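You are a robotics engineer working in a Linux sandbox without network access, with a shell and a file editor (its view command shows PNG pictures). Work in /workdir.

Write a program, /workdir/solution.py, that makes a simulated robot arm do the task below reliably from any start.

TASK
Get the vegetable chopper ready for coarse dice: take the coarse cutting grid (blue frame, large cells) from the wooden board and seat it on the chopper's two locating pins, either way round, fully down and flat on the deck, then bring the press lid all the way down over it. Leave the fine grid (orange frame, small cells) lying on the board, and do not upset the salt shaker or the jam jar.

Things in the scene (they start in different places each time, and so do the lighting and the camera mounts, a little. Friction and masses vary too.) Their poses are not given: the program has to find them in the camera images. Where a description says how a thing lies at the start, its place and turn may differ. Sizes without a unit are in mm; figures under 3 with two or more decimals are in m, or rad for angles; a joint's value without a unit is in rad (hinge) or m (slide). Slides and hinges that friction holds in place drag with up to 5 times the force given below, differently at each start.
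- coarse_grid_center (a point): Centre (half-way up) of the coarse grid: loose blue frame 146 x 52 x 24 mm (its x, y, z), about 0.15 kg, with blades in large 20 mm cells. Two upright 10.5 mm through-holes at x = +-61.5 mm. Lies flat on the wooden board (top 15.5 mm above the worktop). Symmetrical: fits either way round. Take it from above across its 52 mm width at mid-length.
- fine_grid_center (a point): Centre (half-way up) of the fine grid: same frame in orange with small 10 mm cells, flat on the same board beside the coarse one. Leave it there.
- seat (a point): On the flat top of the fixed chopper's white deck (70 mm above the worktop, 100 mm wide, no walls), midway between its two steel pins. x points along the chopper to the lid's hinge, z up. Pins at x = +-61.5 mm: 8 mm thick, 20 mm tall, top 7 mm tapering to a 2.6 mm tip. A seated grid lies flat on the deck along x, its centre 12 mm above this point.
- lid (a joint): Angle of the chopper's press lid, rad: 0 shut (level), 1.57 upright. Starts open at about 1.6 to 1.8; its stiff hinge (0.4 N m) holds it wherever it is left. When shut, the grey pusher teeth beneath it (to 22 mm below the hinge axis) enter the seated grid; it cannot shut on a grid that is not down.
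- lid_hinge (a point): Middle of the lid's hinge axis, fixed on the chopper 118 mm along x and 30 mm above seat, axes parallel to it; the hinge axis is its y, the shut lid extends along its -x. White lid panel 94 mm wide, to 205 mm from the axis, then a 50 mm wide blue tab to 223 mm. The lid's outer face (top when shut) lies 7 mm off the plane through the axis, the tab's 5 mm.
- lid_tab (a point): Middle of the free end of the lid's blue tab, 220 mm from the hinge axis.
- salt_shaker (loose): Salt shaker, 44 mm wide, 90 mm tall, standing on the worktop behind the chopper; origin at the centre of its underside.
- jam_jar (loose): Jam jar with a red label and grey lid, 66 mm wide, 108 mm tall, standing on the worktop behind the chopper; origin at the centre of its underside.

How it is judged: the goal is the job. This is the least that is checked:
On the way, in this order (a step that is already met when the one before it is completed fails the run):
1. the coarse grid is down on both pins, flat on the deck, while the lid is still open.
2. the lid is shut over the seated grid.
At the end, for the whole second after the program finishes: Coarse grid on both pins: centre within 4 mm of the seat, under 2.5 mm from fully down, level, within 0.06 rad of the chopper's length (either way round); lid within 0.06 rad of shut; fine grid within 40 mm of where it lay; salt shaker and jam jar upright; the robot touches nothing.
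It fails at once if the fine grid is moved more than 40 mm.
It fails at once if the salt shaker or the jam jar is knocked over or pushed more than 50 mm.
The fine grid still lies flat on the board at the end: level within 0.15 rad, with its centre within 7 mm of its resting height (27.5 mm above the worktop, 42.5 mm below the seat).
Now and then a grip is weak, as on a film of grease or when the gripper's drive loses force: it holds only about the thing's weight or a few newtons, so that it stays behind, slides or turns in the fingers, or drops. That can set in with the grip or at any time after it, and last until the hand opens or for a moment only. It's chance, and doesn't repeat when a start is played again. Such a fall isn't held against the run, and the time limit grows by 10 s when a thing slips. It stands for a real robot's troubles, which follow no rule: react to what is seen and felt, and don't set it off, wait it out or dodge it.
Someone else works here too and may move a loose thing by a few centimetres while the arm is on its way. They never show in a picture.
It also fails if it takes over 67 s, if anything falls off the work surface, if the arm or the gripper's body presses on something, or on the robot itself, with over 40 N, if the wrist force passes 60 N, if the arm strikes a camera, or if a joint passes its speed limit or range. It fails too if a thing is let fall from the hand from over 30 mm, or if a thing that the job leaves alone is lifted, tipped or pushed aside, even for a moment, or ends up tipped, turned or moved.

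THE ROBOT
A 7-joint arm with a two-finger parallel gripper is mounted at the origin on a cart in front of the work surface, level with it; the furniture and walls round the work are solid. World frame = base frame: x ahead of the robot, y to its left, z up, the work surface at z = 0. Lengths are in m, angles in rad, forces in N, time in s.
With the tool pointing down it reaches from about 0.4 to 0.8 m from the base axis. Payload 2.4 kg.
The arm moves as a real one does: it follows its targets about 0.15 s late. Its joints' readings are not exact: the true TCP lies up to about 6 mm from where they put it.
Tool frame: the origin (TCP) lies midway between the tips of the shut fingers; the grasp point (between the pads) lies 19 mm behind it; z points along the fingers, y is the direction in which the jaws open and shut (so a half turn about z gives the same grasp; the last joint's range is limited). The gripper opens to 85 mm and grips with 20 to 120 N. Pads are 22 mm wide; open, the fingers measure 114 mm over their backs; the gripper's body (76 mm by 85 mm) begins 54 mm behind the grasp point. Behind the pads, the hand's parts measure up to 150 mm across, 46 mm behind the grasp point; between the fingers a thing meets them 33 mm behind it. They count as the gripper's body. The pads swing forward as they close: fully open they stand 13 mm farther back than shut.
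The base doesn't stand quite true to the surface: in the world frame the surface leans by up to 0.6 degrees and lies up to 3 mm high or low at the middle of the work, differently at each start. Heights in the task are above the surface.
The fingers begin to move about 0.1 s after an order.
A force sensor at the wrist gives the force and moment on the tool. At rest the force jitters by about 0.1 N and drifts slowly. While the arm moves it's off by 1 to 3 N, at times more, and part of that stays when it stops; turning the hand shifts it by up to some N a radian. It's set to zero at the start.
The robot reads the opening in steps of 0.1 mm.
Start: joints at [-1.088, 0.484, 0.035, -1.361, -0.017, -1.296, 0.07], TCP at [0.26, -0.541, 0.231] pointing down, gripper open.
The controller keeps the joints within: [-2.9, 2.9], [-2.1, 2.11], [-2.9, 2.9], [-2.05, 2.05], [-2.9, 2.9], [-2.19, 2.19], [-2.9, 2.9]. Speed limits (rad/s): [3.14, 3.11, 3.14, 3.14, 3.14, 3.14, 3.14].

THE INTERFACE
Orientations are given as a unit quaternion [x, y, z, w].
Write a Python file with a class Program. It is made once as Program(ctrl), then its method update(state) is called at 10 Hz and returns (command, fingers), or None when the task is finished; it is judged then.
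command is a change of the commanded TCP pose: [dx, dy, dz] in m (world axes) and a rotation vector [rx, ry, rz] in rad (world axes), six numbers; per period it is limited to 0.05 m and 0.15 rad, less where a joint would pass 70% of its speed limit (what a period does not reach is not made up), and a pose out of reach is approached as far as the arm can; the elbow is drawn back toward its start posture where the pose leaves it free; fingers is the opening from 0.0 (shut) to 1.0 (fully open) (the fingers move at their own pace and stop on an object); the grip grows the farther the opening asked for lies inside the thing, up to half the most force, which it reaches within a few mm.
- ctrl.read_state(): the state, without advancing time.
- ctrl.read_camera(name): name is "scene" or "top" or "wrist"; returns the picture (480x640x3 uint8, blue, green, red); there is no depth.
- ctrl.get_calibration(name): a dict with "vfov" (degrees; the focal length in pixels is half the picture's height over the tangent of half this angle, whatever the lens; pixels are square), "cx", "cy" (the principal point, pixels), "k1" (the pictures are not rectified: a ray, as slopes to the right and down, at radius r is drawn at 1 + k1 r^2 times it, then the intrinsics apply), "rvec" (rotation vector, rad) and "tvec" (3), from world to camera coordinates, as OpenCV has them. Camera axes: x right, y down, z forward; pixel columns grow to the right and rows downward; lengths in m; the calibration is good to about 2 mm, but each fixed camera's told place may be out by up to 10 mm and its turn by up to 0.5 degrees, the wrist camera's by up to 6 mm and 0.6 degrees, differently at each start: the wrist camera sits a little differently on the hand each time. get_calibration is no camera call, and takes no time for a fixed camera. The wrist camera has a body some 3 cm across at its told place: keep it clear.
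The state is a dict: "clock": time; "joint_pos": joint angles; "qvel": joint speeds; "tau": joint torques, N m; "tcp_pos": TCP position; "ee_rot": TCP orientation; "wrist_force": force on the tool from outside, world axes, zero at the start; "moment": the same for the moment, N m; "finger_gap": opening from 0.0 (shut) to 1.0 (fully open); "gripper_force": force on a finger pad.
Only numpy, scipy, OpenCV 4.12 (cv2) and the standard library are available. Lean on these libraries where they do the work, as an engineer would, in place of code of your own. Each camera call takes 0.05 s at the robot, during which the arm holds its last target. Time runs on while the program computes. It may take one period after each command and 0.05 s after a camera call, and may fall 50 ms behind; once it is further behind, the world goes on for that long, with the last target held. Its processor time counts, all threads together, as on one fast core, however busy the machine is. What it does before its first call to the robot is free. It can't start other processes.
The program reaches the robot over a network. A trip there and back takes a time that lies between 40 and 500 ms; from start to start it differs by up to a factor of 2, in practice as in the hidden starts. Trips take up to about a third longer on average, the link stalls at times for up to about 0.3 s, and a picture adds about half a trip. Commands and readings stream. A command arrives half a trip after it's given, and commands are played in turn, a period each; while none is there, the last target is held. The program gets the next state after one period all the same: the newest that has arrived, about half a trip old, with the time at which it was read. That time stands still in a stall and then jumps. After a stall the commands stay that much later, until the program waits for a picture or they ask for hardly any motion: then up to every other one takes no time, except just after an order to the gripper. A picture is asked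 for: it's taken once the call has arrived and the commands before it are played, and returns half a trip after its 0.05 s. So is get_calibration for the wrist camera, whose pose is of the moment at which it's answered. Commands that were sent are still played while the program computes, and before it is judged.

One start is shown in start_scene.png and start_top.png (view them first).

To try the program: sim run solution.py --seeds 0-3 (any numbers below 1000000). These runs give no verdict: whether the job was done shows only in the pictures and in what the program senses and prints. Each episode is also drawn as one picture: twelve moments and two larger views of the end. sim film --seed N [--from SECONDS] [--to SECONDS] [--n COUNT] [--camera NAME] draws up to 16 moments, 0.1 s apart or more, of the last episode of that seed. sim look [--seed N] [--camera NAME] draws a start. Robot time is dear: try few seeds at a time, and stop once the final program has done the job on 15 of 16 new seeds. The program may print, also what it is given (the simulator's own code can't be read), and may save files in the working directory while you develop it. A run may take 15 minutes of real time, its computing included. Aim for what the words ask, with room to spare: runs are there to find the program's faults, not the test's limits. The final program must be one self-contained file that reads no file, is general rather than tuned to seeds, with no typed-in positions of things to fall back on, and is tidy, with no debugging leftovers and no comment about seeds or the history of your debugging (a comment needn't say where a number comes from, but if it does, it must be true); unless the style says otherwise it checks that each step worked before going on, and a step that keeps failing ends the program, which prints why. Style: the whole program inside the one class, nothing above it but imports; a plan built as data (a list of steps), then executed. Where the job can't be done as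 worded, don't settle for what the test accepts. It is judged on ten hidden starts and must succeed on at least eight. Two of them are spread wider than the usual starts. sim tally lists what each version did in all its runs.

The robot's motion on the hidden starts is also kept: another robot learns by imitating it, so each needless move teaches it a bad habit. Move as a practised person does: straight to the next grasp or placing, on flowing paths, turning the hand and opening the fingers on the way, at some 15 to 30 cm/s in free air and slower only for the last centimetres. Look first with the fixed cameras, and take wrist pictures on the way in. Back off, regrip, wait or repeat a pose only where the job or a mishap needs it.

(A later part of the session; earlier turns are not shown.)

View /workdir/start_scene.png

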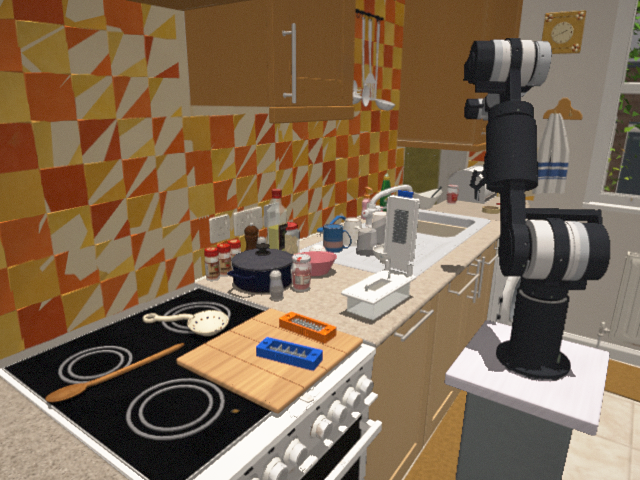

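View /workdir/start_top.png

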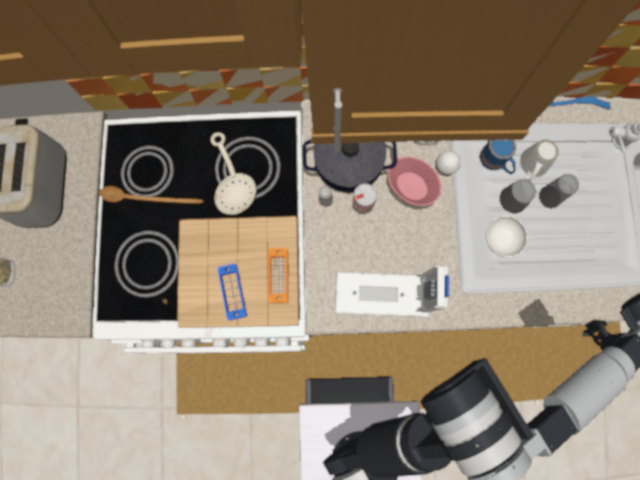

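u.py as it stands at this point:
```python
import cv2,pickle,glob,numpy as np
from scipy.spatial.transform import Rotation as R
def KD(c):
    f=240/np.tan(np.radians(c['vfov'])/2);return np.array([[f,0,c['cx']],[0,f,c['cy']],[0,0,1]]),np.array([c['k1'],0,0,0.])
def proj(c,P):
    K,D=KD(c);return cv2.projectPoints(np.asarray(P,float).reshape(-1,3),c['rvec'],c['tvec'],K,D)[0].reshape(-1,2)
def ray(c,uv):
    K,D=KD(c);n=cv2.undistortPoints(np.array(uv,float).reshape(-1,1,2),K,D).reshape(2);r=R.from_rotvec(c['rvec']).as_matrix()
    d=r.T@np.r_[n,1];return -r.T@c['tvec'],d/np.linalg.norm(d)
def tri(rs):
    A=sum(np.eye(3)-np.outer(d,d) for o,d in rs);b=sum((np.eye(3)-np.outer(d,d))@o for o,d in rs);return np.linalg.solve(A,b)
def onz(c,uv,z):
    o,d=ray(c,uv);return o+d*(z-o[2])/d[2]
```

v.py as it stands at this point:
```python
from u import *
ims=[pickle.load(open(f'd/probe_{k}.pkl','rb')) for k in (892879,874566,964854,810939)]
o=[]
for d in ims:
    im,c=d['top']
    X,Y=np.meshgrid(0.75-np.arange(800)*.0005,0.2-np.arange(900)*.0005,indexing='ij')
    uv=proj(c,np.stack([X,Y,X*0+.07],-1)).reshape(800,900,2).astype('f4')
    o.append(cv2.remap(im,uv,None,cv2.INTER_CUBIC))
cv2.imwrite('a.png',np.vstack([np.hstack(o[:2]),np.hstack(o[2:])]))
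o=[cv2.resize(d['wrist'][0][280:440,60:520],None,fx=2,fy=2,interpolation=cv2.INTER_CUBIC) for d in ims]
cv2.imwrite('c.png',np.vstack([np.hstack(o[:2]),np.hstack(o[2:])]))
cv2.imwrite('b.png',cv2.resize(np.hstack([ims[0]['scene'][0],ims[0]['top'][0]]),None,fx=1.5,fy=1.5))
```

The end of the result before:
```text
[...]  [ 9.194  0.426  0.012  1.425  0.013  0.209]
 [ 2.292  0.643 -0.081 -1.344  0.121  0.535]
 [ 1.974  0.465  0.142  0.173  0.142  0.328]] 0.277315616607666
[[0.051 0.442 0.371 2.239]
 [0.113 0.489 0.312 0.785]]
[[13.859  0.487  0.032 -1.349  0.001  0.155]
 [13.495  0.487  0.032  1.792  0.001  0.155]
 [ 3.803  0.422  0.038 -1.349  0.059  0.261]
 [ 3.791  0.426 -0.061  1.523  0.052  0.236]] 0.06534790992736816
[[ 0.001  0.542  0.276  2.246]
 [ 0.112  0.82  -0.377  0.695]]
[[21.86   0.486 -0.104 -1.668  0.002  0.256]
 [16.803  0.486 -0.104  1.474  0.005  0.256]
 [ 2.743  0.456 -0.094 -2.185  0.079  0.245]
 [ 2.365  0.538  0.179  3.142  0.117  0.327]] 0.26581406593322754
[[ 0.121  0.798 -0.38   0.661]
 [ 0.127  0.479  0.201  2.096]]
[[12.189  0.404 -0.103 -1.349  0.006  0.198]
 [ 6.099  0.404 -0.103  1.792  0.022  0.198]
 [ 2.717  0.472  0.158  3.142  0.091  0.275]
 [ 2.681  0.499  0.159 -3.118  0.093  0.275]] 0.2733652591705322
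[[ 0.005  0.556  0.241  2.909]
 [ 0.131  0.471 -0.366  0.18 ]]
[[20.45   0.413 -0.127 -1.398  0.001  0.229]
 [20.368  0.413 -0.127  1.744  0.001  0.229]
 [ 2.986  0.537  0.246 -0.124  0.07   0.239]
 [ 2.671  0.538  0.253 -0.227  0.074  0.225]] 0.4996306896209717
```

```bash
cd /workdir; (cat u.py; sed -n '2,/^if __name__/p' coarse.py | head -n -1 | sed 's/blue(v)>0.2/blue(v)>0.08/'; cat <<'E'
class Program:
    def __init__(s,c):
        s.c=c;s.g=s.run();s.log=[];s.pics=[];s.f=1.
    def update(s,st):
        s.st=st;r=next(s.g,None);s.log.append((st,s.p.copy(),s.r.as_quat(),s.f))
        if r is None: pickle.dump((s.log,s.pics),open('d/col_%d.pkl'%s.k,'wb'))
        return r
    def move(s,p,yaw,v=.2):
        r=R.from_euler('z',yaw)*R.from_euler('x',np.pi);p=np.array(p);d=p-s.p;w=(r*s.r.inv()).as_rotvec()
        n=int(max(np.linalg.norm(d)/v,np.linalg.norm(w)/.8,.6)*10)+1
        u=np.linspace(0,1,n+1);u=np.diff(3*u*u-2*u**3)
        for a in u:
            s.p=s.p+a*d;s.r=R.from_rotvec(a*w)*s.r;yield np.r_[a*d,a*w],s.f
    def wait(s,n):
        for i in range(n):yield np.zeros(6),s.f
    def pic(s,tag):
        yield from s.wait(5)
        s.pics.append((tag,s.c.read_camera('wrist'),s.c.get_calibration('wrist'),s.c.read_state()))
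    def run(s):
        s.p=s.st['tcp_pos'].copy();s.r=R.from_quat(s.st['ee_rot'])
        im,c=s.c.read_camera('top'),s.c.get_calibration('top');s.k=int(abs(c['tvec'][0])*1e7)
        _,gx,gy,ga=find_grid(im,c)[0];_,cx,cy,ca,*_=find_chop(im,c)[0]
        ca%=np.pi;ga=(ga+.2)%np.pi-.2
        s.pics.append(('top',im,c,(gx,gy,ga,cx,cy,ca)));print(s.k,gx,gy,ga,cx,cy,ca)
        yield from s.pic('start')
        yield from s.move([.38,-.38,.39],-.4)
        yield from s.move([min(cx,.52),cy+.06,.39],ca)
        yield from s.move([cx,cy,.2],ca)
        yield from s.pic('chop_hi')
        yield from s.move([cx,cy,.125],ca)
        yield from s.pic('chop')
        yield from s.move([cx,cy+.02,.18],ca)
        yield from s.move([gx,gy,.16],ga)
        yield from s.pic('grid_hi')
        yield from s.move([gx,gy,.09],ga)
        yield from s.pic('grid')
        yield from s.move([gx,gy,.02],ga,.08)
        yield from s.pic('grid_lo')
        s.f=.45
        yield from s.wait(8)
        yield from s.pic('held0')
        yield from s.move([gx,gy,.15],ga)
        yield from s.pic('held1')
        yield from s.move([cx,cy,.15],ca)
        yield from s.pic('held2')
        yield from s.move([cx,cy,.115],ca)
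        yield from s.pic('held3')
E
) > col.py; sim run col.py --seeds 0-2
```

```text
seed 0: ran (24.02 s, 0.34 s of it while the program computed)
  peaks (forces smoothed over 0.04 s; joint_speed as a share of its limit): {'wrist_N': 8.75, 'joint_speed': 0.21}
  printed:
    892879 0.4619943237304688 0.3908316650390625 2.6442500497576127 0.47399999499320983 -0.062499994039535545 1.2261491
seed 1: stopped at 15.35 s: the force at the wrist passed 60 N (15.35 s, 0.36 s of it while the program computed)
  peaks (forces smoothed over 0.04 s; joint_speed as a share of its limit): {'wrist_N': 60.17, 'joint_speed': 0.38}
  printed:
    874566 0.5026941375732422 0.3349765014648437 0.8621700402475441 0.4770000010728836 -0.11349999308586123 1.8692952
seed 2: stopped at 15.49 s: the force at the wrist passed 60 N (15.49 s, 0.38 s of it while the program computed)
  peaks (forces smoothed over 0.04 s; joint_speed as a share of its limit): {'wrist_N': 60.77, 'joint_speed': 0.34}; upsets: ['coarse_grid was moved 19 mm at 10.8 s']
  printed:
    964854 0.46913006591796874 0.3947960205078125 0.3016190057075278 0.5790000140666962 -0.0969999969005585 1.2793396
seed 0 drawn, picture: /workdir/pics/film_7_0.png
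seed 1 drawn, picture: /workdir/pics/film_7_1.png
seed 2 drawn, picture: /workdir/pics/film_7_2.png
3 run
```

```bash
cd /workdir; cat > v.py <<'E'
from u import *
np.set_printoptions(precision=4,suppress=True,linewidth=200)
log,pics=pickle.load(open('d/col_892879.pkl','rb'))
o=[p[1] for p in pics[2:]]
cv2.imwrite('a.png',np.vstack([np.hstack(o[i:i+3]) for i in (0,3,6)]))
for st,p,q,f in log[::2]: print('%.2f'%st['clock'],p,(st['tcp_pos']-p)*1000,st['wrist_force'].round(1),round(st['finger_gap']*85,1),round(st['gripper_force'],1),st['joint_pos'].round(2))
E
python3 v.py
```

View /workdir/a.png

View /workdir/pics/film_7_0.png

```text
0.00 [ 0.2604 -0.5405  0.2312] [0. 0. 0.] [0. 0. 0.] 84.9 0.0 [-1.09  0.48  0.04 -1.36 -0.02 -1.3   0.07]
0.68 [ 0.2604 -0.5405  0.2312] [ 0.0111 -0.0208  0.0324] [-0.   0.   0.1] 84.9 0.0 [-1.09  0.48  0.04 -1.36 -0.02 -1.3   0.07]
0.88 [ 0.2604 -0.5405  0.2312] [ 0.0102 -0.0215  0.0327] [-0.  0.  0.] 84.9 0.0 [-1.09  0.48  0.04 -1.36 -0.02 -1.3   0.07]
1.40 [ 0.268  -0.5303  0.2413] [ -7.6123 -10.2494 -10.0853] [ 0.1  0.  -0.1] 84.9 0.0 [-1.09  0.48  0.04 -1.36 -0.02 -1.3   0.07]
1.60 [ 0.2874 -0.5043  0.2671] [-26.0219 -34.7918 -32.9923] [-0.4  0.2 -0.5] 84.9 0.0 [-1.09  0.48  0.04 -1.36 -0.02 -1.3   0.06]
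1.81 [ 0.3133 -0.4695  0.3015] [-38.7556 -52.1757 -50.621 ] [-0.6  0.1 -0.9] 84.9 0.0 [-1.06  0.45  0.05 -1.37 -0.02 -1.33  0.02]
2.00 [ 0.3405 -0.433   0.3376] [-44.2297 -60.1544 -58.545 ] [-0.3 -0.4  0.1] 84.9 0.0 [-1.03  0.39  0.08 -1.37 -0.03 -1.38 -0.04]
2.20 [ 0.3638 -0.4017  0.3685] [-42.3795 -56.2257 -56.4143] [-1.4 -0.3 -0.1] 84.9 0.0 [-0.98  0.34  0.12 -1.36 -0.04 -1.44 -0.11]
2.39 [ 0.378  -0.3827  0.3873] [-31.3045 -41.6175 -41.6821] [-0.6 -0.3 -0.4] 84.9 0.0 [-0.94  0.3   0.15 -1.34 -0.05 -1.51 -0.18]
2.60 [ 0.3806 -0.3775  0.39  ] [-11.967  -17.3558 -15.1153] [-0.6 -0.1  0.2] 84.9 0.0 [-0.89  0.27  0.19 -1.3  -0.05 -1.57 -0.24]
2.80 [ 0.3852 -0.3591  0.39  ] [ -6.3172 -22.5155  -1.9107] [-0.2 -0.1 -0.1] 84.9 0.0 [-0.87  0.27  0.19 -1.28 -0.05 -1.6  -0.27]
3.00 [ 0.3934 -0.326   0.39  ] [-11.5632 -47.5426   0.2008] [-1.  -1.5  0.2] 84.9 0.0 [-0.85  0.26  0.19 -1.28 -0.05 -1.61 -0.3 ]
3.20 [ 0.4044 -0.2821  0.39  ] [-18.4142 -68.9668   0.0693] [-1.2 -1.  -0.1] 84.9 0.0 [-0.82  0.23  0.19 -1.32 -0.05 -1.6  -0.36]
3.40 [ 0.417  -0.2314  0.39  ] [-21.7767 -83.5415   0.3419] [-1.3 -0.9  0.4] 84.9 0.0 [-0.77  0.19  0.21 -1.37 -0.04 -1.59 -0.45]
3.60 [ 0.4304 -0.1778  0.39  ] [-23.505  -91.4133   0.5002] [-1.5 -0.4 -1.1] 84.9 0.0 [-0.71  0.14  0.23 -1.42 -0.03 -1.58 -0.56]
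3.80 [ 0.4435 -0.1251  0.39  ] [-23.5893 -92.5669   0.6048] [-0.6 -0.9  0.4] 84.9 0.0 [-0.63  0.1   0.26 -1.47 -0.03 -1.57 -0.68]
4.00 [ 0.4554 -0.0773  0.39  ] [-22.0576 -86.9889   0.6567] [-1.8 -0.1 -0.3] 84.9 0.0 [-0.55  0.08  0.29 -1.5  -0.02 -1.57 -0.79]
4.20 [ 0.4651 -0.0384  0.39  ] [-18.9113 -74.6283   0.6604] [-0.3 -1.4  0.6] 84.9 0.0 [-0.47  0.06  0.33 -1.51 -0.02 -1.57 -0.9 ]
4.40 [ 0.4716 -0.0121  0.39  ] [-14.7545 -54.7282   0.5063] [-1.7 -0.4 -0. ] 84.9 0.0 [-0.39  0.06  0.35 -1.51 -0.02 -1.57 -0.99]
4.59 [ 0.474  -0.0025  0.39  ] [ -8.7281 -29.745    0.3292] [-0.5 -0.8 -0.6] 84.9 0.0 [-0.33  0.07  0.37 -1.5  -0.03 -1.57 -1.06]
4.78 [ 0.474  -0.0087  0.3702] [-2.4414 -0.9492 20.0283] [-1.  -0.9 -0.3] 84.9 0.0 [-0.28  0.08  0.37 -1.49 -0.03 -1.57 -1.1 ]
4.99 [ 0.474  -0.0236  0.3231] [ 0.3475 19.7993 64.307 ] [-0.4 -1.   0.9] 84.9 0.0 [-0.24  0.09  0.35 -1.49 -0.03 -1.56 -1.12]
5.21 [ 0.474  -0.0414  0.2669] [ 0.7748 27.5096 89.1455] [-0.7 -1.7  0.1] 84.9 0.0 [-0.22  0.1   0.3  -1.55 -0.03 -1.49 -1.15]
5.40 [ 0.474  -0.0563  0.2198] [ 0.7233 27.121  88.0231] [-1.4 -0.5 -0.9] 84.9 0.0 [-0.21  0.13  0.26 -1.64 -0.03 -1.37 -1.18]
5.60 [ 0.474  -0.0625  0.2   ] [ 0.1754 16.1474 53.4435] [-1.1 -1.1 -0. ] 84.9 0.0 [-0.21  0.17  0.21 -1.73 -0.04 -1.24 -1.21]
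5.80 [ 0.474  -0.0625  0.2   ] [-0.8045  3.445  13.0104] [-0.6 -1.4 -0.7] 84.9 0.0 [-0.2   0.21  0.18 -1.79 -0.04 -1.15 -1.24]
6.00 [ 0.474  -0.0625  0.2   ] [-0.2824 -0.5752  1.0844] [-0.3 -1.1  0.1] 84.9 0.0 [-0.19  0.23  0.16 -1.8  -0.04 -1.12 -1.25]
6.19 [ 0.474  -0.0625  0.1958] [-0.7609 -0.13    4.2587] [-0.9 -1.1 -0.3] 84.9 0.0 [-0.18  0.23  0.14 -1.8  -0.04 -1.11 -1.25]
6.68 [ 0.474  -0.0625  0.1705] [ 0.2664  0.044  29.2502] [-0.5 -1.1  0.2] 84.9 0.0 [-0.16  0.24  0.12 -1.79 -0.03 -1.11 -1.26]
6.88 [ 0.474  -0.0625  0.1399] [ 1.2511 -0.2716 49.5304] [-0.6 -1.1  1. ] 84.9 0.0 [-0.15  0.25  0.11 -1.81 -0.03 -1.09 -1.26]
7.08 [ 0.474  -0.0625  0.125 ] [ 0.4058 -0.0219 37.4894] [-0.7 -1.   0.2] 84.9 0.0 [-0.14  0.28  0.09 -1.84 -0.03 -1.02 -1.26]
7.28 [ 0.474  -0.0625  0.125 ] [-0.3804  0.01    9.9643] [-0.6 -1.2 -0.7] 84.9 0.0 [-0.12  0.32  0.08 -1.87 -0.03 -0.96 -1.26]
7.47 [ 0.474  -0.0625  0.125 ] [-0.3262 -0.0147  0.6594] [-0.8 -1.2 -0.3] 84.9 0.0 [-0.12  0.33  0.07 -1.87 -0.03 -0.94 -1.26]
7.67 [ 0.474  -0.0614  0.128 ] [-0.6549 -1.1188 -2.9829] [-0.8 -1.1 -0. ] 84.9 0.0 [-0.11  0.34  0.06 -1.87 -0.02 -0.93 -1.26]
8.18 [ 0.474  -0.0546  0.1466] [  0.03    -7.7674 -21.5254] [-0.7 -1.1 -0.2] 84.9 0.0 [-0.09  0.34  0.04 -1.87 -0.02 -0.93 -1.27]
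8.38 [ 0.474  -0.0465  0.1691] [ -0.5024 -13.2241 -37.0178] [-1.  -1.7 -0.7] 84.9 0.0 [-0.08  0.33  0.04 -1.86 -0.01 -0.95 -1.27]
8.59 [ 0.474  -0.0425  0.18  ] [  0.3335  -8.9446 -24.4904] [-0.8 -1.2 -0.5] 84.9 0.0 [-0.06  0.3   0.03 -1.84 -0.01 -1.01 -1.25]
8.79 [ 0.4737 -0.0324  0.1795] [  0.881  -12.0934  -4.9196] [-0.4 -1.   0.3] 84.9 0.0 [-0.05  0.27  0.03 -1.82 -0.01 -1.05 -1.24]
8.97 [ 0.473  -0.0047  0.1783] [  1.132  -36.0376   1.2714] [-1.1 -2.1  0.1] 84.9 0.0 [-0.03  0.27  0.03 -1.81 -0.01 -1.06 -1.24]
9.18 [0.4718 0.0366 0.1763] [  1.7122 -61.3959   3.1084] [-0.9 -1.9  0.1] 84.9 0.0 [-0.01  0.27  0.03 -1.81 -0.01 -1.06 -1.26]
9.38 [0.4704 0.0877 0.174 ] [  2.2595 -79.2002   3.7631] [-0.8 -1.8  0.3] 84.9 0.0 [ 0.04  0.26  0.06 -1.83 -0.02 -1.06 -1.29]
9.58 [0.4688 0.1447 0.1714] [  2.8343 -93.0712   4.7423] [-0.3 -1.7 -0.2] 84.9 0.0 [ 0.1   0.26  0.1  -1.83 -0.03 -1.05 -1.33]
9.78 [0.4672 0.2036 0.1686] [  1.7453 -99.9182   4.9431] [-0.7 -1.4 -0.1] 84.9 0.0 [ 0.17  0.27  0.14 -1.83 -0.04 -1.05 -1.38]
9.99 [0.4656 0.2606 0.166 ] [  2.3329 -96.6915   4.9341] [-1.3 -0.1 -0.8] 84.9 0.0 [ 0.25  0.29  0.19 -1.8  -0.06 -1.05 -1.44]
10.18 [0.4642 0.3117 0.1637] [  2.0193 -91.7789   4.7204] [-0.5 -0.5 -0.2] 84.9 0.0 [ 0.32  0.33  0.24 -1.76 -0.09 -1.06 -1.5 ]
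10.38 [0.463  0.3531 0.1617] [  1.365  -77.5654   4.0416] [-0.3 -1.4 -0.5] 84.9 0.0 [ 0.38  0.37  0.28 -1.7  -0.12 -1.08 -1.57]
10.57 [0.4623 0.3807 0.1605] [  0.5194 -58.3744   3.0803] [-0.2 -1.6  0.4] 84.9 0.0 [ 0.44  0.42  0.31 -1.64 -0.14 -1.1  -1.63]
10.78 [0.462  0.3908 0.16  ] [ -0.5664 -28.8365   1.6073] [-0.8 -1.8  0. ] 84.9 0.0 [ 0.48  0.47  0.33 -1.57 -0.16 -1.13 -1.69]
10.99 [0.462  0.3908 0.16  ] [-0.8989 -5.1471  0.2981] [-0.  -0.9 -0.4] 84.9 0.0 [ 0.52  0.5   0.34 -1.53 -0.17 -1.14 -1.74]
11.18 [0.462  0.3908 0.16  ] [-0.2139 -0.4171  0.1043] [-0.2 -1.5 -0.3] 84.9 0.0 [ 0.54  0.51  0.32 -1.51 -0.17 -1.15 -1.75]
11.38 [0.462  0.3908 0.1561] [ 0.1765 -0.5466  4.184 ] [-0.2 -1.6 -0.2] 84.9 0.0 [ 0.55  0.51  0.3  -1.51 -0.16 -1.15 -1.76]
11.90 [0.462  0.3908 0.1324] [-0.225  -0.1035 27.1668] [ 0.2 -1.6 -0. ] 84.9 0.0 [ 0.57  0.52  0.27 -1.5  -0.15 -1.15 -1.77]
12.09 [0.462  0.3908 0.1039] [ 1.2057  0.7464 45.1552] [ 0.7 -1.2  0.5] 84.9 0.0 [ 0.58  0.53  0.25 -1.51 -0.14 -1.12 -1.78]
12.29 [0.462  0.3908 0.09  ] [ 0.0315  0.0491 32.2127] [ 0.1 -1.2 -0.3] 84.9 0.0 [ 0.6   0.56  0.23 -1.53 -0.14 -1.07 -1.78]
12.49 [0.462  0.3908 0.09  ] [-0.4703 -0.3516  7.5521] [ 0.  -0.8 -0.4] 84.9 0.0 [ 0.61  0.59  0.21 -1.55 -0.14 -1.02 -1.78]
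12.69 [0.462  0.3908 0.09  ] [-0.409  -0.3107  0.2124] [ 0.1 -1.4 -0.2] 84.9 0.0 [ 0.62  0.6   0.2  -1.55 -0.13 -1.   -1.79]
12.89 [0.462  0.3908 0.0876] [-0.5937 -0.5232  2.3664] [ 0.1 -1.4 -0.1] 84.9 0.0 [ 0.63  0.6   0.18 -1.55 -0.12 -1.   -1.79]
13.38 [0.462  0.3908 0.0719] [-0.1056  0.0186 18.0541] [ 0.3 -1.4  0. ] 84.9 0.0 [ 0.64  0.6   0.17 -1.54 -0.11 -1.   -1.8 ]
13.58 [0.462  0.3908 0.0492] [ 1.2448  0.9362 34.6555] [ 0.3 -1.3  0.5] 84.9 0.0 [ 0.65  0.61  0.16 -1.54 -0.11 -0.99 -1.8 ]
13.78 [0.462  0.3908 0.0288] [ 0.3276  0.3028 35.6172] [ 0.  -1.4  0.5] 84.9 0.0 [ 0.66  0.64  0.15 -1.56 -0.11 -0.95 -1.81]
13.98 [0.462  0.3908 0.02  ] [-0.1265 -0.056  21.8027] [-0.2 -1.4  0.7] 84.9 0.0 [ 0.67  0.67  0.13 -1.57 -0.1  -0.91 -1.81]
14.18 [0.462  0.3908 0.02  ] [-0.3149 -0.2416  4.9297] [ 0.  -1.3 -0.1] 84.9 0.0 [ 0.67  0.7   0.12 -1.57 -0.1  -0.88 -1.81]
14.37 [0.462  0.3908 0.02  ] [-0.3313 -0.2866  0.2838] [-0.  -1.4 -0. ] 84.9 0.0 [ 0.68  0.71  0.11 -1.57 -0.1  -0.87 -1.81]
14.59 [0.462  0.3908 0.02  ] [-0.7011 -0.6358 -0.1135] [ 0.1 -1.4 -0.2] 84.9 0.0 [ 0.69  0.71  0.11 -1.57 -0.09 -0.87 -1.82]
15.06 [0.462  0.3908 0.02  ] [-0.1273 -0.048   0.0175] [ 0.1 -1.2 -0.1] 84.9 0.0 [ 0.69  0.71  0.1  -1.57 -0.08 -0.87 -1.82]
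15.27 [0.462  0.3908 0.02  ] [ 0.0325 -0.2525  0.0451] [-0.2 -2.3  0.8] 57.5 0.4 [ 0.69  0.71  0.09 -1.57 -0.08 -0.87 -1.83]
15.46 [0.462  0.3908 0.02  ] [0.4674 0.3284 0.4842] [ 1.2 -0.7  2.2] 50.4 66.0 [ 0.7   0.71  0.09 -1.56 -0.08 -0.87 -1.83]
15.66 [0.462  0.3908 0.02  ] [0.4459 0.3102 0.4829] [ 1.2 -0.7  4.1] 50.4 66.1 [ 0.7   0.71  0.08 -1.56 -0.07 -0.87 -1.83]
15.87 [0.462  0.3908 0.02  ] [0.4496 0.308  0.4868] [ 0.8 -0.7  5.7] 50.4 66.2 [ 0.71  0.71  0.08 -1.56 -0.07 -0.87 -1.84]
16.07 [0.462  0.3908 0.02  ] [0.4556 0.3072 0.4945] [ 0.6 -1.2  5.9] 50.4 66.3 [ 0.71  0.71  0.07 -1.56 -0.06 -0.87 -1.84]
16.58 [0.462  0.3908 0.0458] [  0.465    0.3067 -25.2624] [ 0.1 -1.4  6.7] 50.4 66.4 [ 0.71  0.71  0.07 -1.56 -0.06 -0.87 -1.84]
16.78 [0.462  0.3908 0.0988] [ -1.7947  -1.2382 -75.4732] [-0.2 -1.5 -3.2] 50.4 65.3 [ 0.71  0.71  0.07 -1.56 -0.05 -0.88 -1.84]
16.99 [0.462  0.3908 0.1428] [ -0.8126  -0.6279 -81.3638] [ 0.3 -1.7 -2.1] 50.4 65.3 [ 0.71  0.66  0.06 -1.54 -0.05 -0.95 -1.85]
17.18 [0.462  0.3908 0.15  ] [  0.2206   0.0631 -38.1081] [-0.3 -1.  -1.3] 50.4 65.3 [ 0.71  0.6   0.06 -1.5  -0.04 -1.05 -1.85]
17.38 [0.462  0.3908 0.15  ] [ 0.771   0.4664 -5.0558] [ 0.2 -1.7 -1.1] 50.4 65.3 [ 0.71  0.56  0.06 -1.47 -0.04 -1.11 -1.86]
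17.58 [0.462  0.3908 0.15  ] [-0.4819 -0.2153 -0.9969] [-0.1 -1.6 -2.1] 50.4 65.4 [ 0.72  0.56  0.06 -1.46 -0.04 -1.13 -1.86]
18.07 [0.4623 0.3811 0.15  ] [-0.358   9.6227  0.0057] [-0.  -1.2 -1.8] 50.4 65.4 [ 0.72  0.56  0.06 -1.46 -0.03 -1.13 -1.86]
18.26 [0.463  0.3545 0.15  ] [-0.7914 34.9224  0.1074] [ 0.  -1.2 -1.9] 50.4 65.4 [ 0.72  0.56  0.06 -1.46 -0.03 -1.13 -1.86]
18.38 [0.464  0.3144 0.15  ] [-2.4191 69.0708 -0.1821] [ 0.2 -0.4 -1.2] 50.4 65.4 [ 0.72  0.55  0.05 -1.47 -0.03 -1.12 -1.85]
18.67 [0.4653 0.2644 0.15  ] [-2.1877 86.7126  0.4227] [ 0.  -0.6 -2.1] 50.4 65.4 [ 0.7   0.52  0.01 -1.53 -0.   -1.1  -1.81]
18.87 [0.4668 0.2083 0.15  ] [ -2.7905 105.3254  -0.043 ] [-0.4 -0.2 -2.3] 50.4 65.3 [ 0.68  0.48 -0.03 -1.58  0.02 -1.07 -1.76]
19.06 [0.4684 0.1494 0.15  ] [ -2.7922 116.7138   0.298 ] [-0.5 -1.5 -1.6] 50.4 65.3 [ 0.65  0.45 -0.09 -1.64  0.04 -1.05 -1.71]
19.27 [0.4699 0.0914 0.15  ] [ -2.6357 116.6046   0.3519] [-1.5 -1.3 -2.2] 50.4 65.3 [ 0.6   0.41 -0.15 -1.71  0.07 -1.03 -1.64]
19.47 [0.4713 0.0379 0.15  ] [ -2.3797 111.4855   0.2236] [-1.3 -1.6 -2.1] 50.4 65.3 [ 0.54  0.39 -0.21 -1.75  0.09 -1.01 -1.59]
19.67 [ 0.4725 -0.0075  0.15  ] [-2.2298 99.1738  0.2137] [-0.7 -1.  -2.7] 50.4 65.3 [ 0.47  0.38 -0.26 -1.77  0.11 -1.   -1.54]
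19.87 [ 0.4734 -0.0414  0.15  ] [-1.8246 79.7163  0.7971] [-1.4 -2.5 -2.5] 50.4 65.3 [ 0.4   0.38 -0.3  -1.78  0.13 -1.   -1.5 ]
20.06 [ 0.4739 -0.06    0.15  ] [-2.468  54.4349  0.2839] [-0.7 -1.6 -2.8] 50.4 65.3 [ 0.33  0.38 -0.33 -1.78  0.15 -1.   -1.47]
20.27 [ 0.474  -0.0625  0.15  ] [-1.4426 21.501   0.2894] [-0.8 -2.1 -1.6] 50.4 65.3 [ 0.26  0.39 -0.35 -1.77  0.16 -1.   -1.44]
20.47 [ 0.474  -0.0625  0.15  ] [-0.6163  2.8059  0.2417] [-1.  -1.9 -1.7] 50.4 65.3 [ 0.23  0.4  -0.35 -1.76  0.16 -1.01 -1.42]
20.67 [ 0.474  -0.0625  0.15  ] [ 0.0713  0.2191 -0.4577] [-0.7 -0.9 -2.1] 50.4 65.3 [ 0.21  0.4  -0.34 -1.76  0.15 -1.01 -1.41]
21.20 [ 0.474  -0.0625  0.1431] [-0.0528 -0.0026  7.0567] [-0.9 -0.9 -1.6] 50.4 65.3 [ 0.18  0.39 -0.31 -1.77  0.14 -1.01 -1.4 ]
21.41 [ 0.474  -0.0625  0.1288] [ 0.2042 -0.0432 19.8337] [-1.  -0.5 -1.3] 50.4 65.3 [ 0.18  0.39 -0.3  -1.77  0.13 -1.   -1.4 ]
21.61 [ 0.474  -0.0625  0.1169] [ 0.2926  0.0332 22.184 ] [-0.9 -0.8 -1.8] 50.4 65.3 [ 0.17  0.4  -0.29 -1.78  0.13 -0.98 -1.4 ]
21.80 [ 0.474  -0.0625  0.115 ] [-0.2371 -0.4353 10.034 ] [-0.7 -0.9 -1.8] 50.4 65.3 [ 0.16  0.41 -0.27 -1.8   0.13 -0.95 -1.4 ]
22.02 [ 0.474  -0.0625  0.115 ] [-0.3383 -0.178   0.8695] [-0.8 -1.  -2. ] 50.4 65.3 [ 0.15  0.42 -0.26 -1.81  0.13 -0.92 -1.4 ]
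22.15 [ 0.474  -0.0625  0.115 ] [-0.0781  0.2906 -0.117 ] [-1.  -0.8 -1.9] 50.4 65.3 [ 0.14  0.43 -0.26 -1.81  0.13 -0.92 -1.4 ]
```

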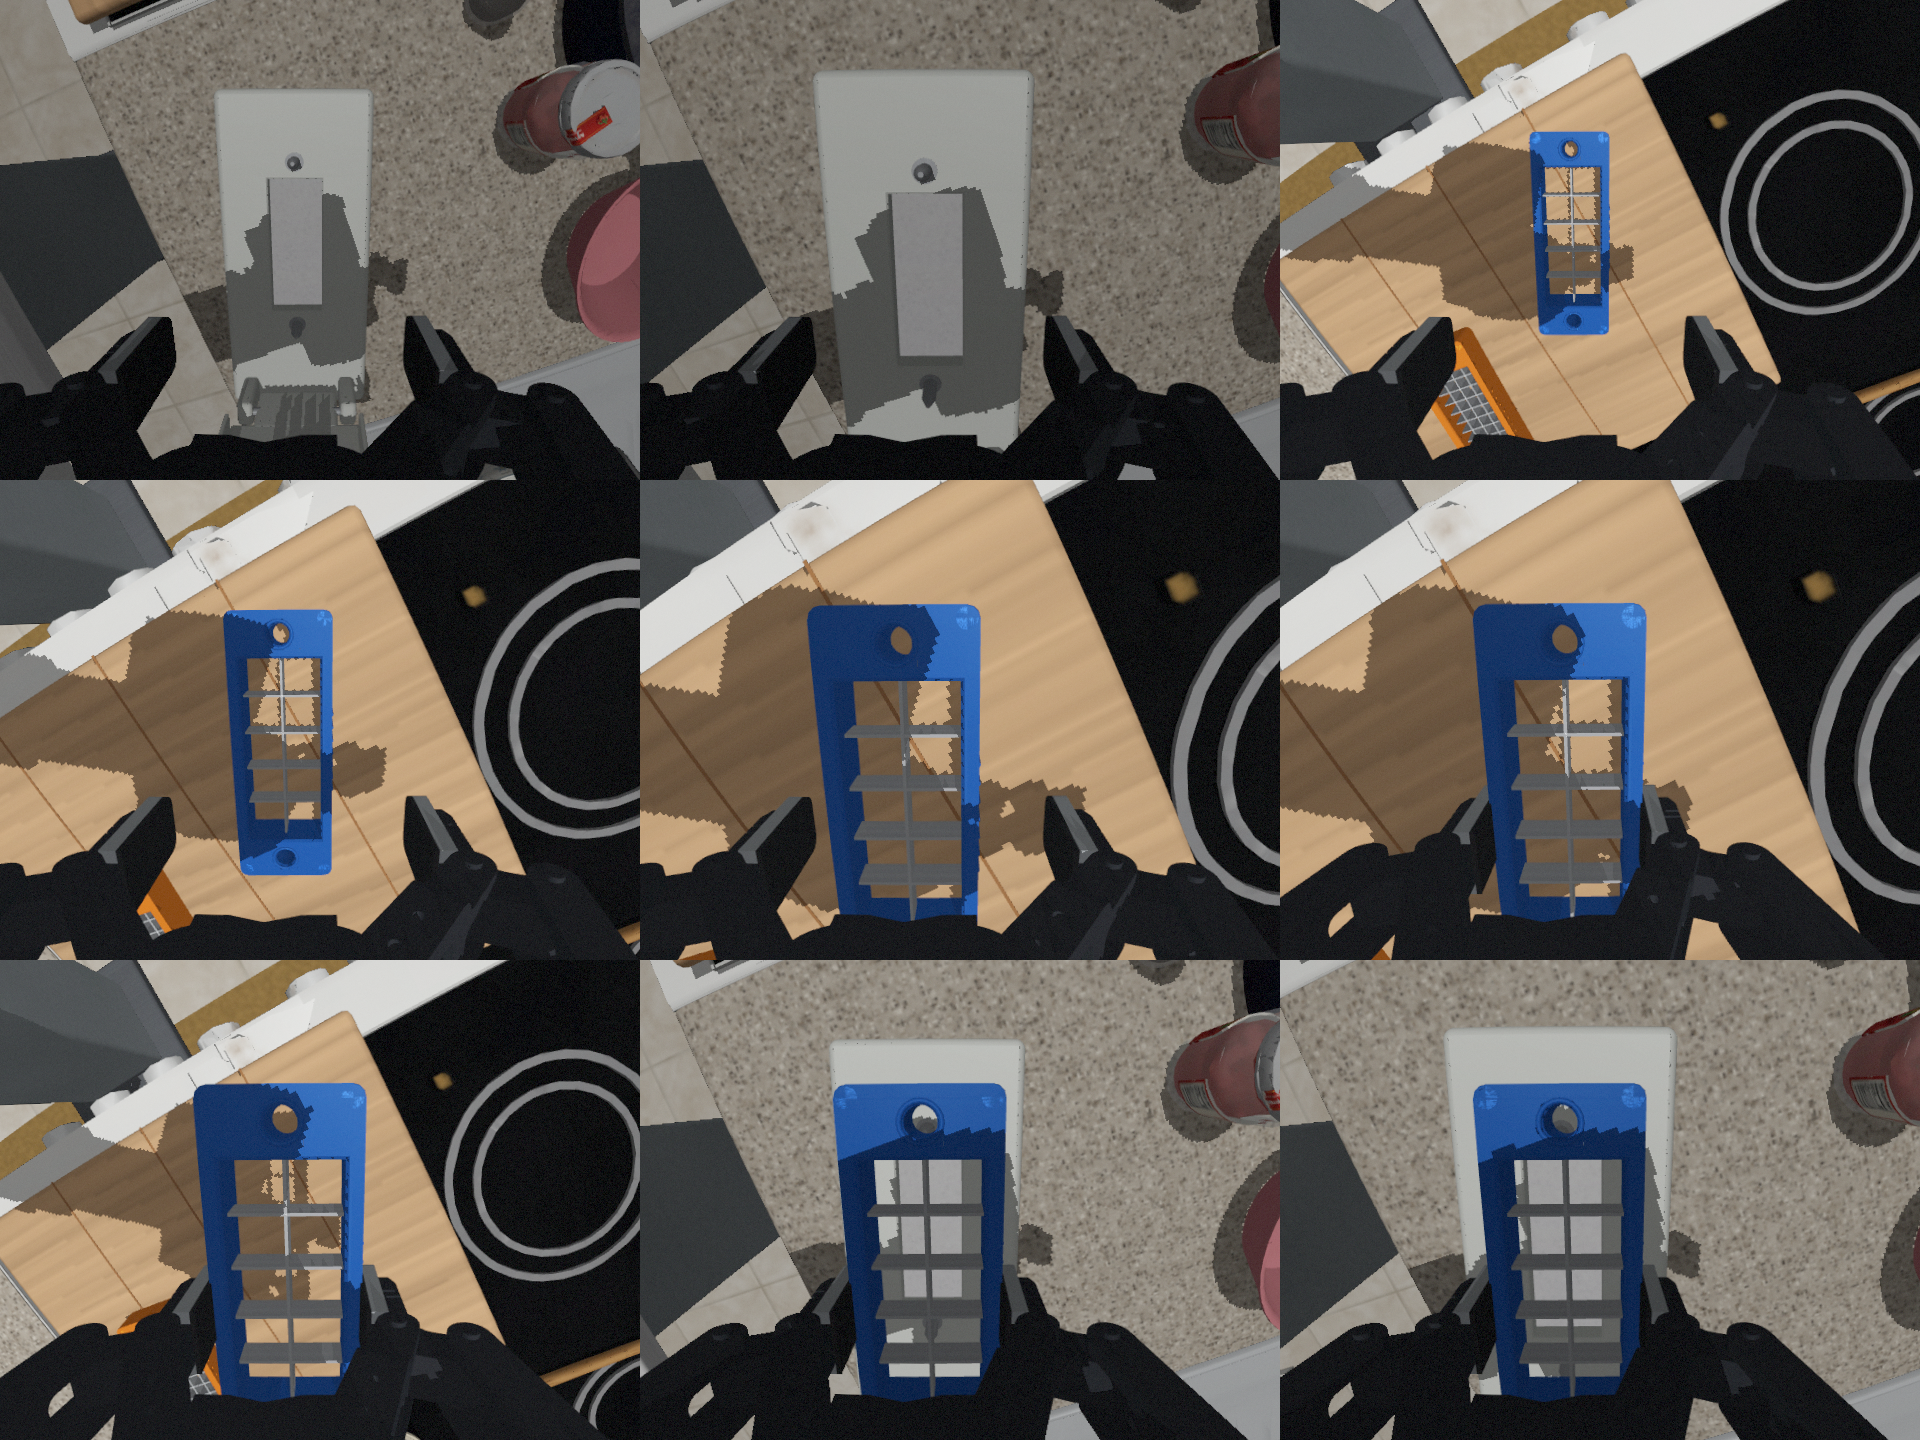

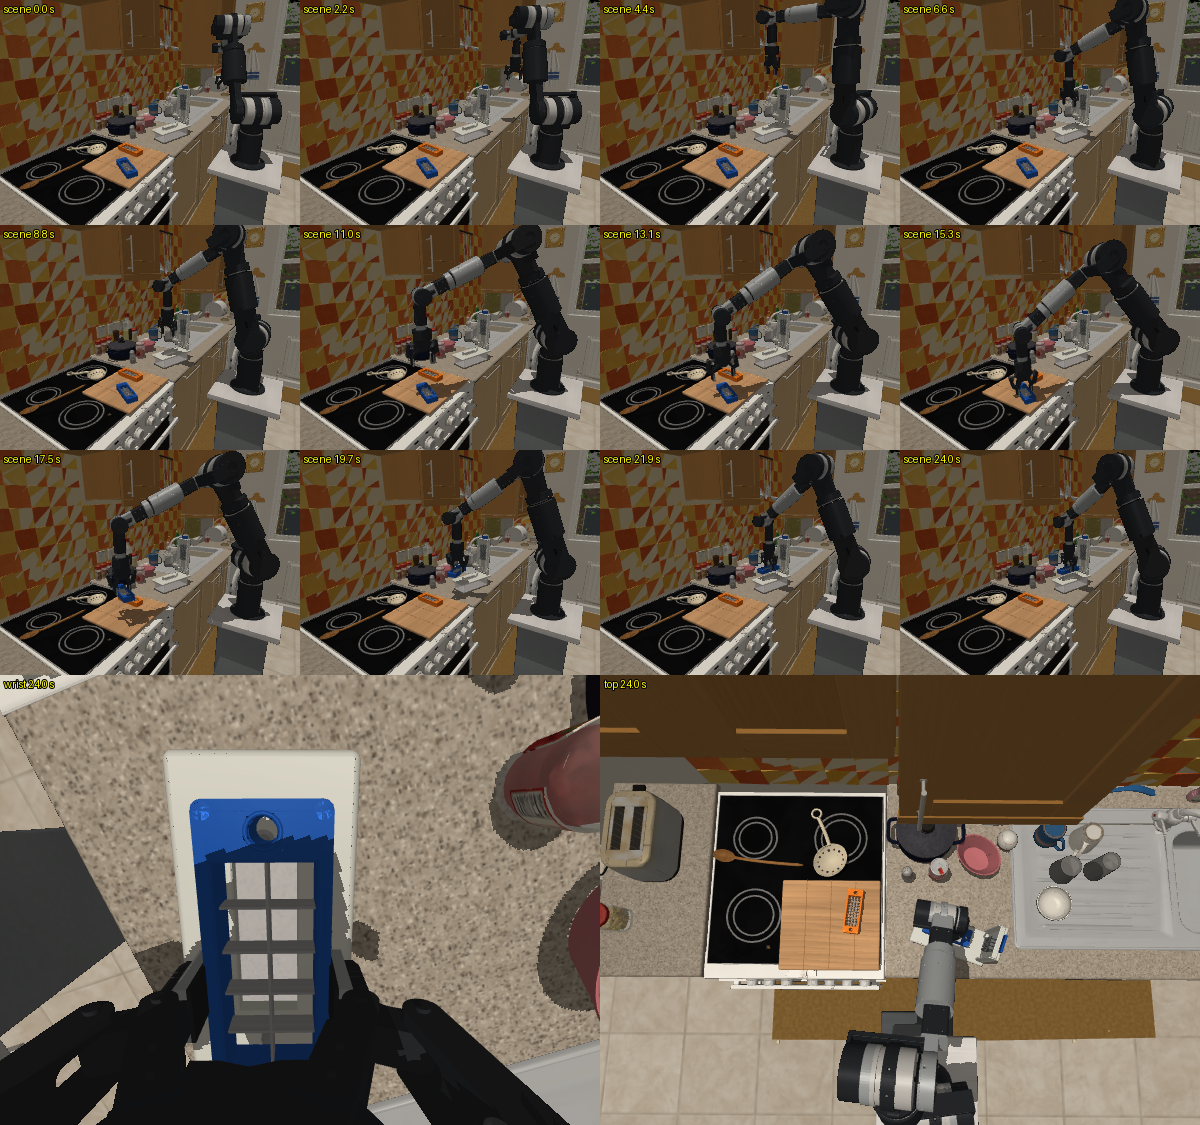

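```bash
cd /workdir; cat > v.py <<'E'
from u import *
from scipy.optimize import least_squares
np.set_printoptions(precision=4,suppress=True,linewidth=200)
log,pics=pickle.load(open('d/col_892879.pkl','rb'))
P={p[0]:p for p in pics}
def z(im,x0,x1,y0,y1,k=3.,g=1.4):return cv2.convertScaleAbs(cv2.resize(im[y0:y1,x0:x1],None,fx=k,fy=k,interpolation=cv2.INTER_CUBIC),alpha=g)
cv2.imwrite('a.png',np.hstack([z(P['chop'][1],160,410,50,450),z(P['held3'][1],150,410,50,450,g=1.25),z(P['grid'][1],210,350,50,450,g=1.2)]))
_,im,c,st=P['start'];T=R.from_quat(st['ee_rot'])
o=z(im,60,520,280,440,4,2)
for s in(1,-1):
  C=np.array([[x,s*y,zz] for x in(-.011,.011) for y in(.0425,.05) for zz in(-.013,-.0505)])
  uv=(proj(c,T.apply(C)+st['tcp_pos'])+.5-[60,280])*4
  for i in range(8):
    for b in(1,2,4):cv2.line(o,tuple(uv[i].astype(int).tolist()),tuple(uv[i^b].astype(int).tolist()),(0,255,0),1)
cv2.imwrite('b.png',o)
# kinematics: product of exponentials
Q=np.array([l[0]['joint_pos'] for l in log]);X=np.array([l[0]['tcp_pos'] for l in log]);Rs=R.from_quat([l[0]['ee_rot'] for l in log])
import itertools
for sg in itertools.product((1,-1),repeat=7):
    r=R.identity(len(Q));fr=[]
    for j,a in enumerate('zyzyzyz'):r=r*R.from_euler(a,sg[j]*Q[:,j]);fr.append(r.as_matrix())
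    e=(r.inv()*Rs);s=(e*e[0].inv()).magnitude().max()
    if s<.02:
        A=np.concatenate([np.tile(np.eye(3)[:,2:],(len(Q),1,1)),fr[1][:,:,1:],fr[3][:,:,:],fr[5][:,:,1:]],2);x,res,*_=np.linalg.lstsq(A.reshape(-1,A.shape[2]),X.ravel());print(sg,s,e[0].as_rotvec(),x,res)
E
python3 v.py
```

View /workdir/a.png

View /workdir/b.png

```text
(1, 1, 1, -1, 1, -1, 1) 8.936683030329005e-16 [ 0.    -0.     3.141] [ 0.2676  0.0764  0.4399 -0.     -0.0644  0.4066 -0.0463  0.3143] [0.]
(1, -1, 1, 1, 1, 1, 1) 0.014257420146923444 [0.0006 0.0003 3.141 ] [-5.4838  0.2094 -0.5407 -0.0329 -0.056  -0.2834 -0.1805 -6.0604] [8.2437]
```

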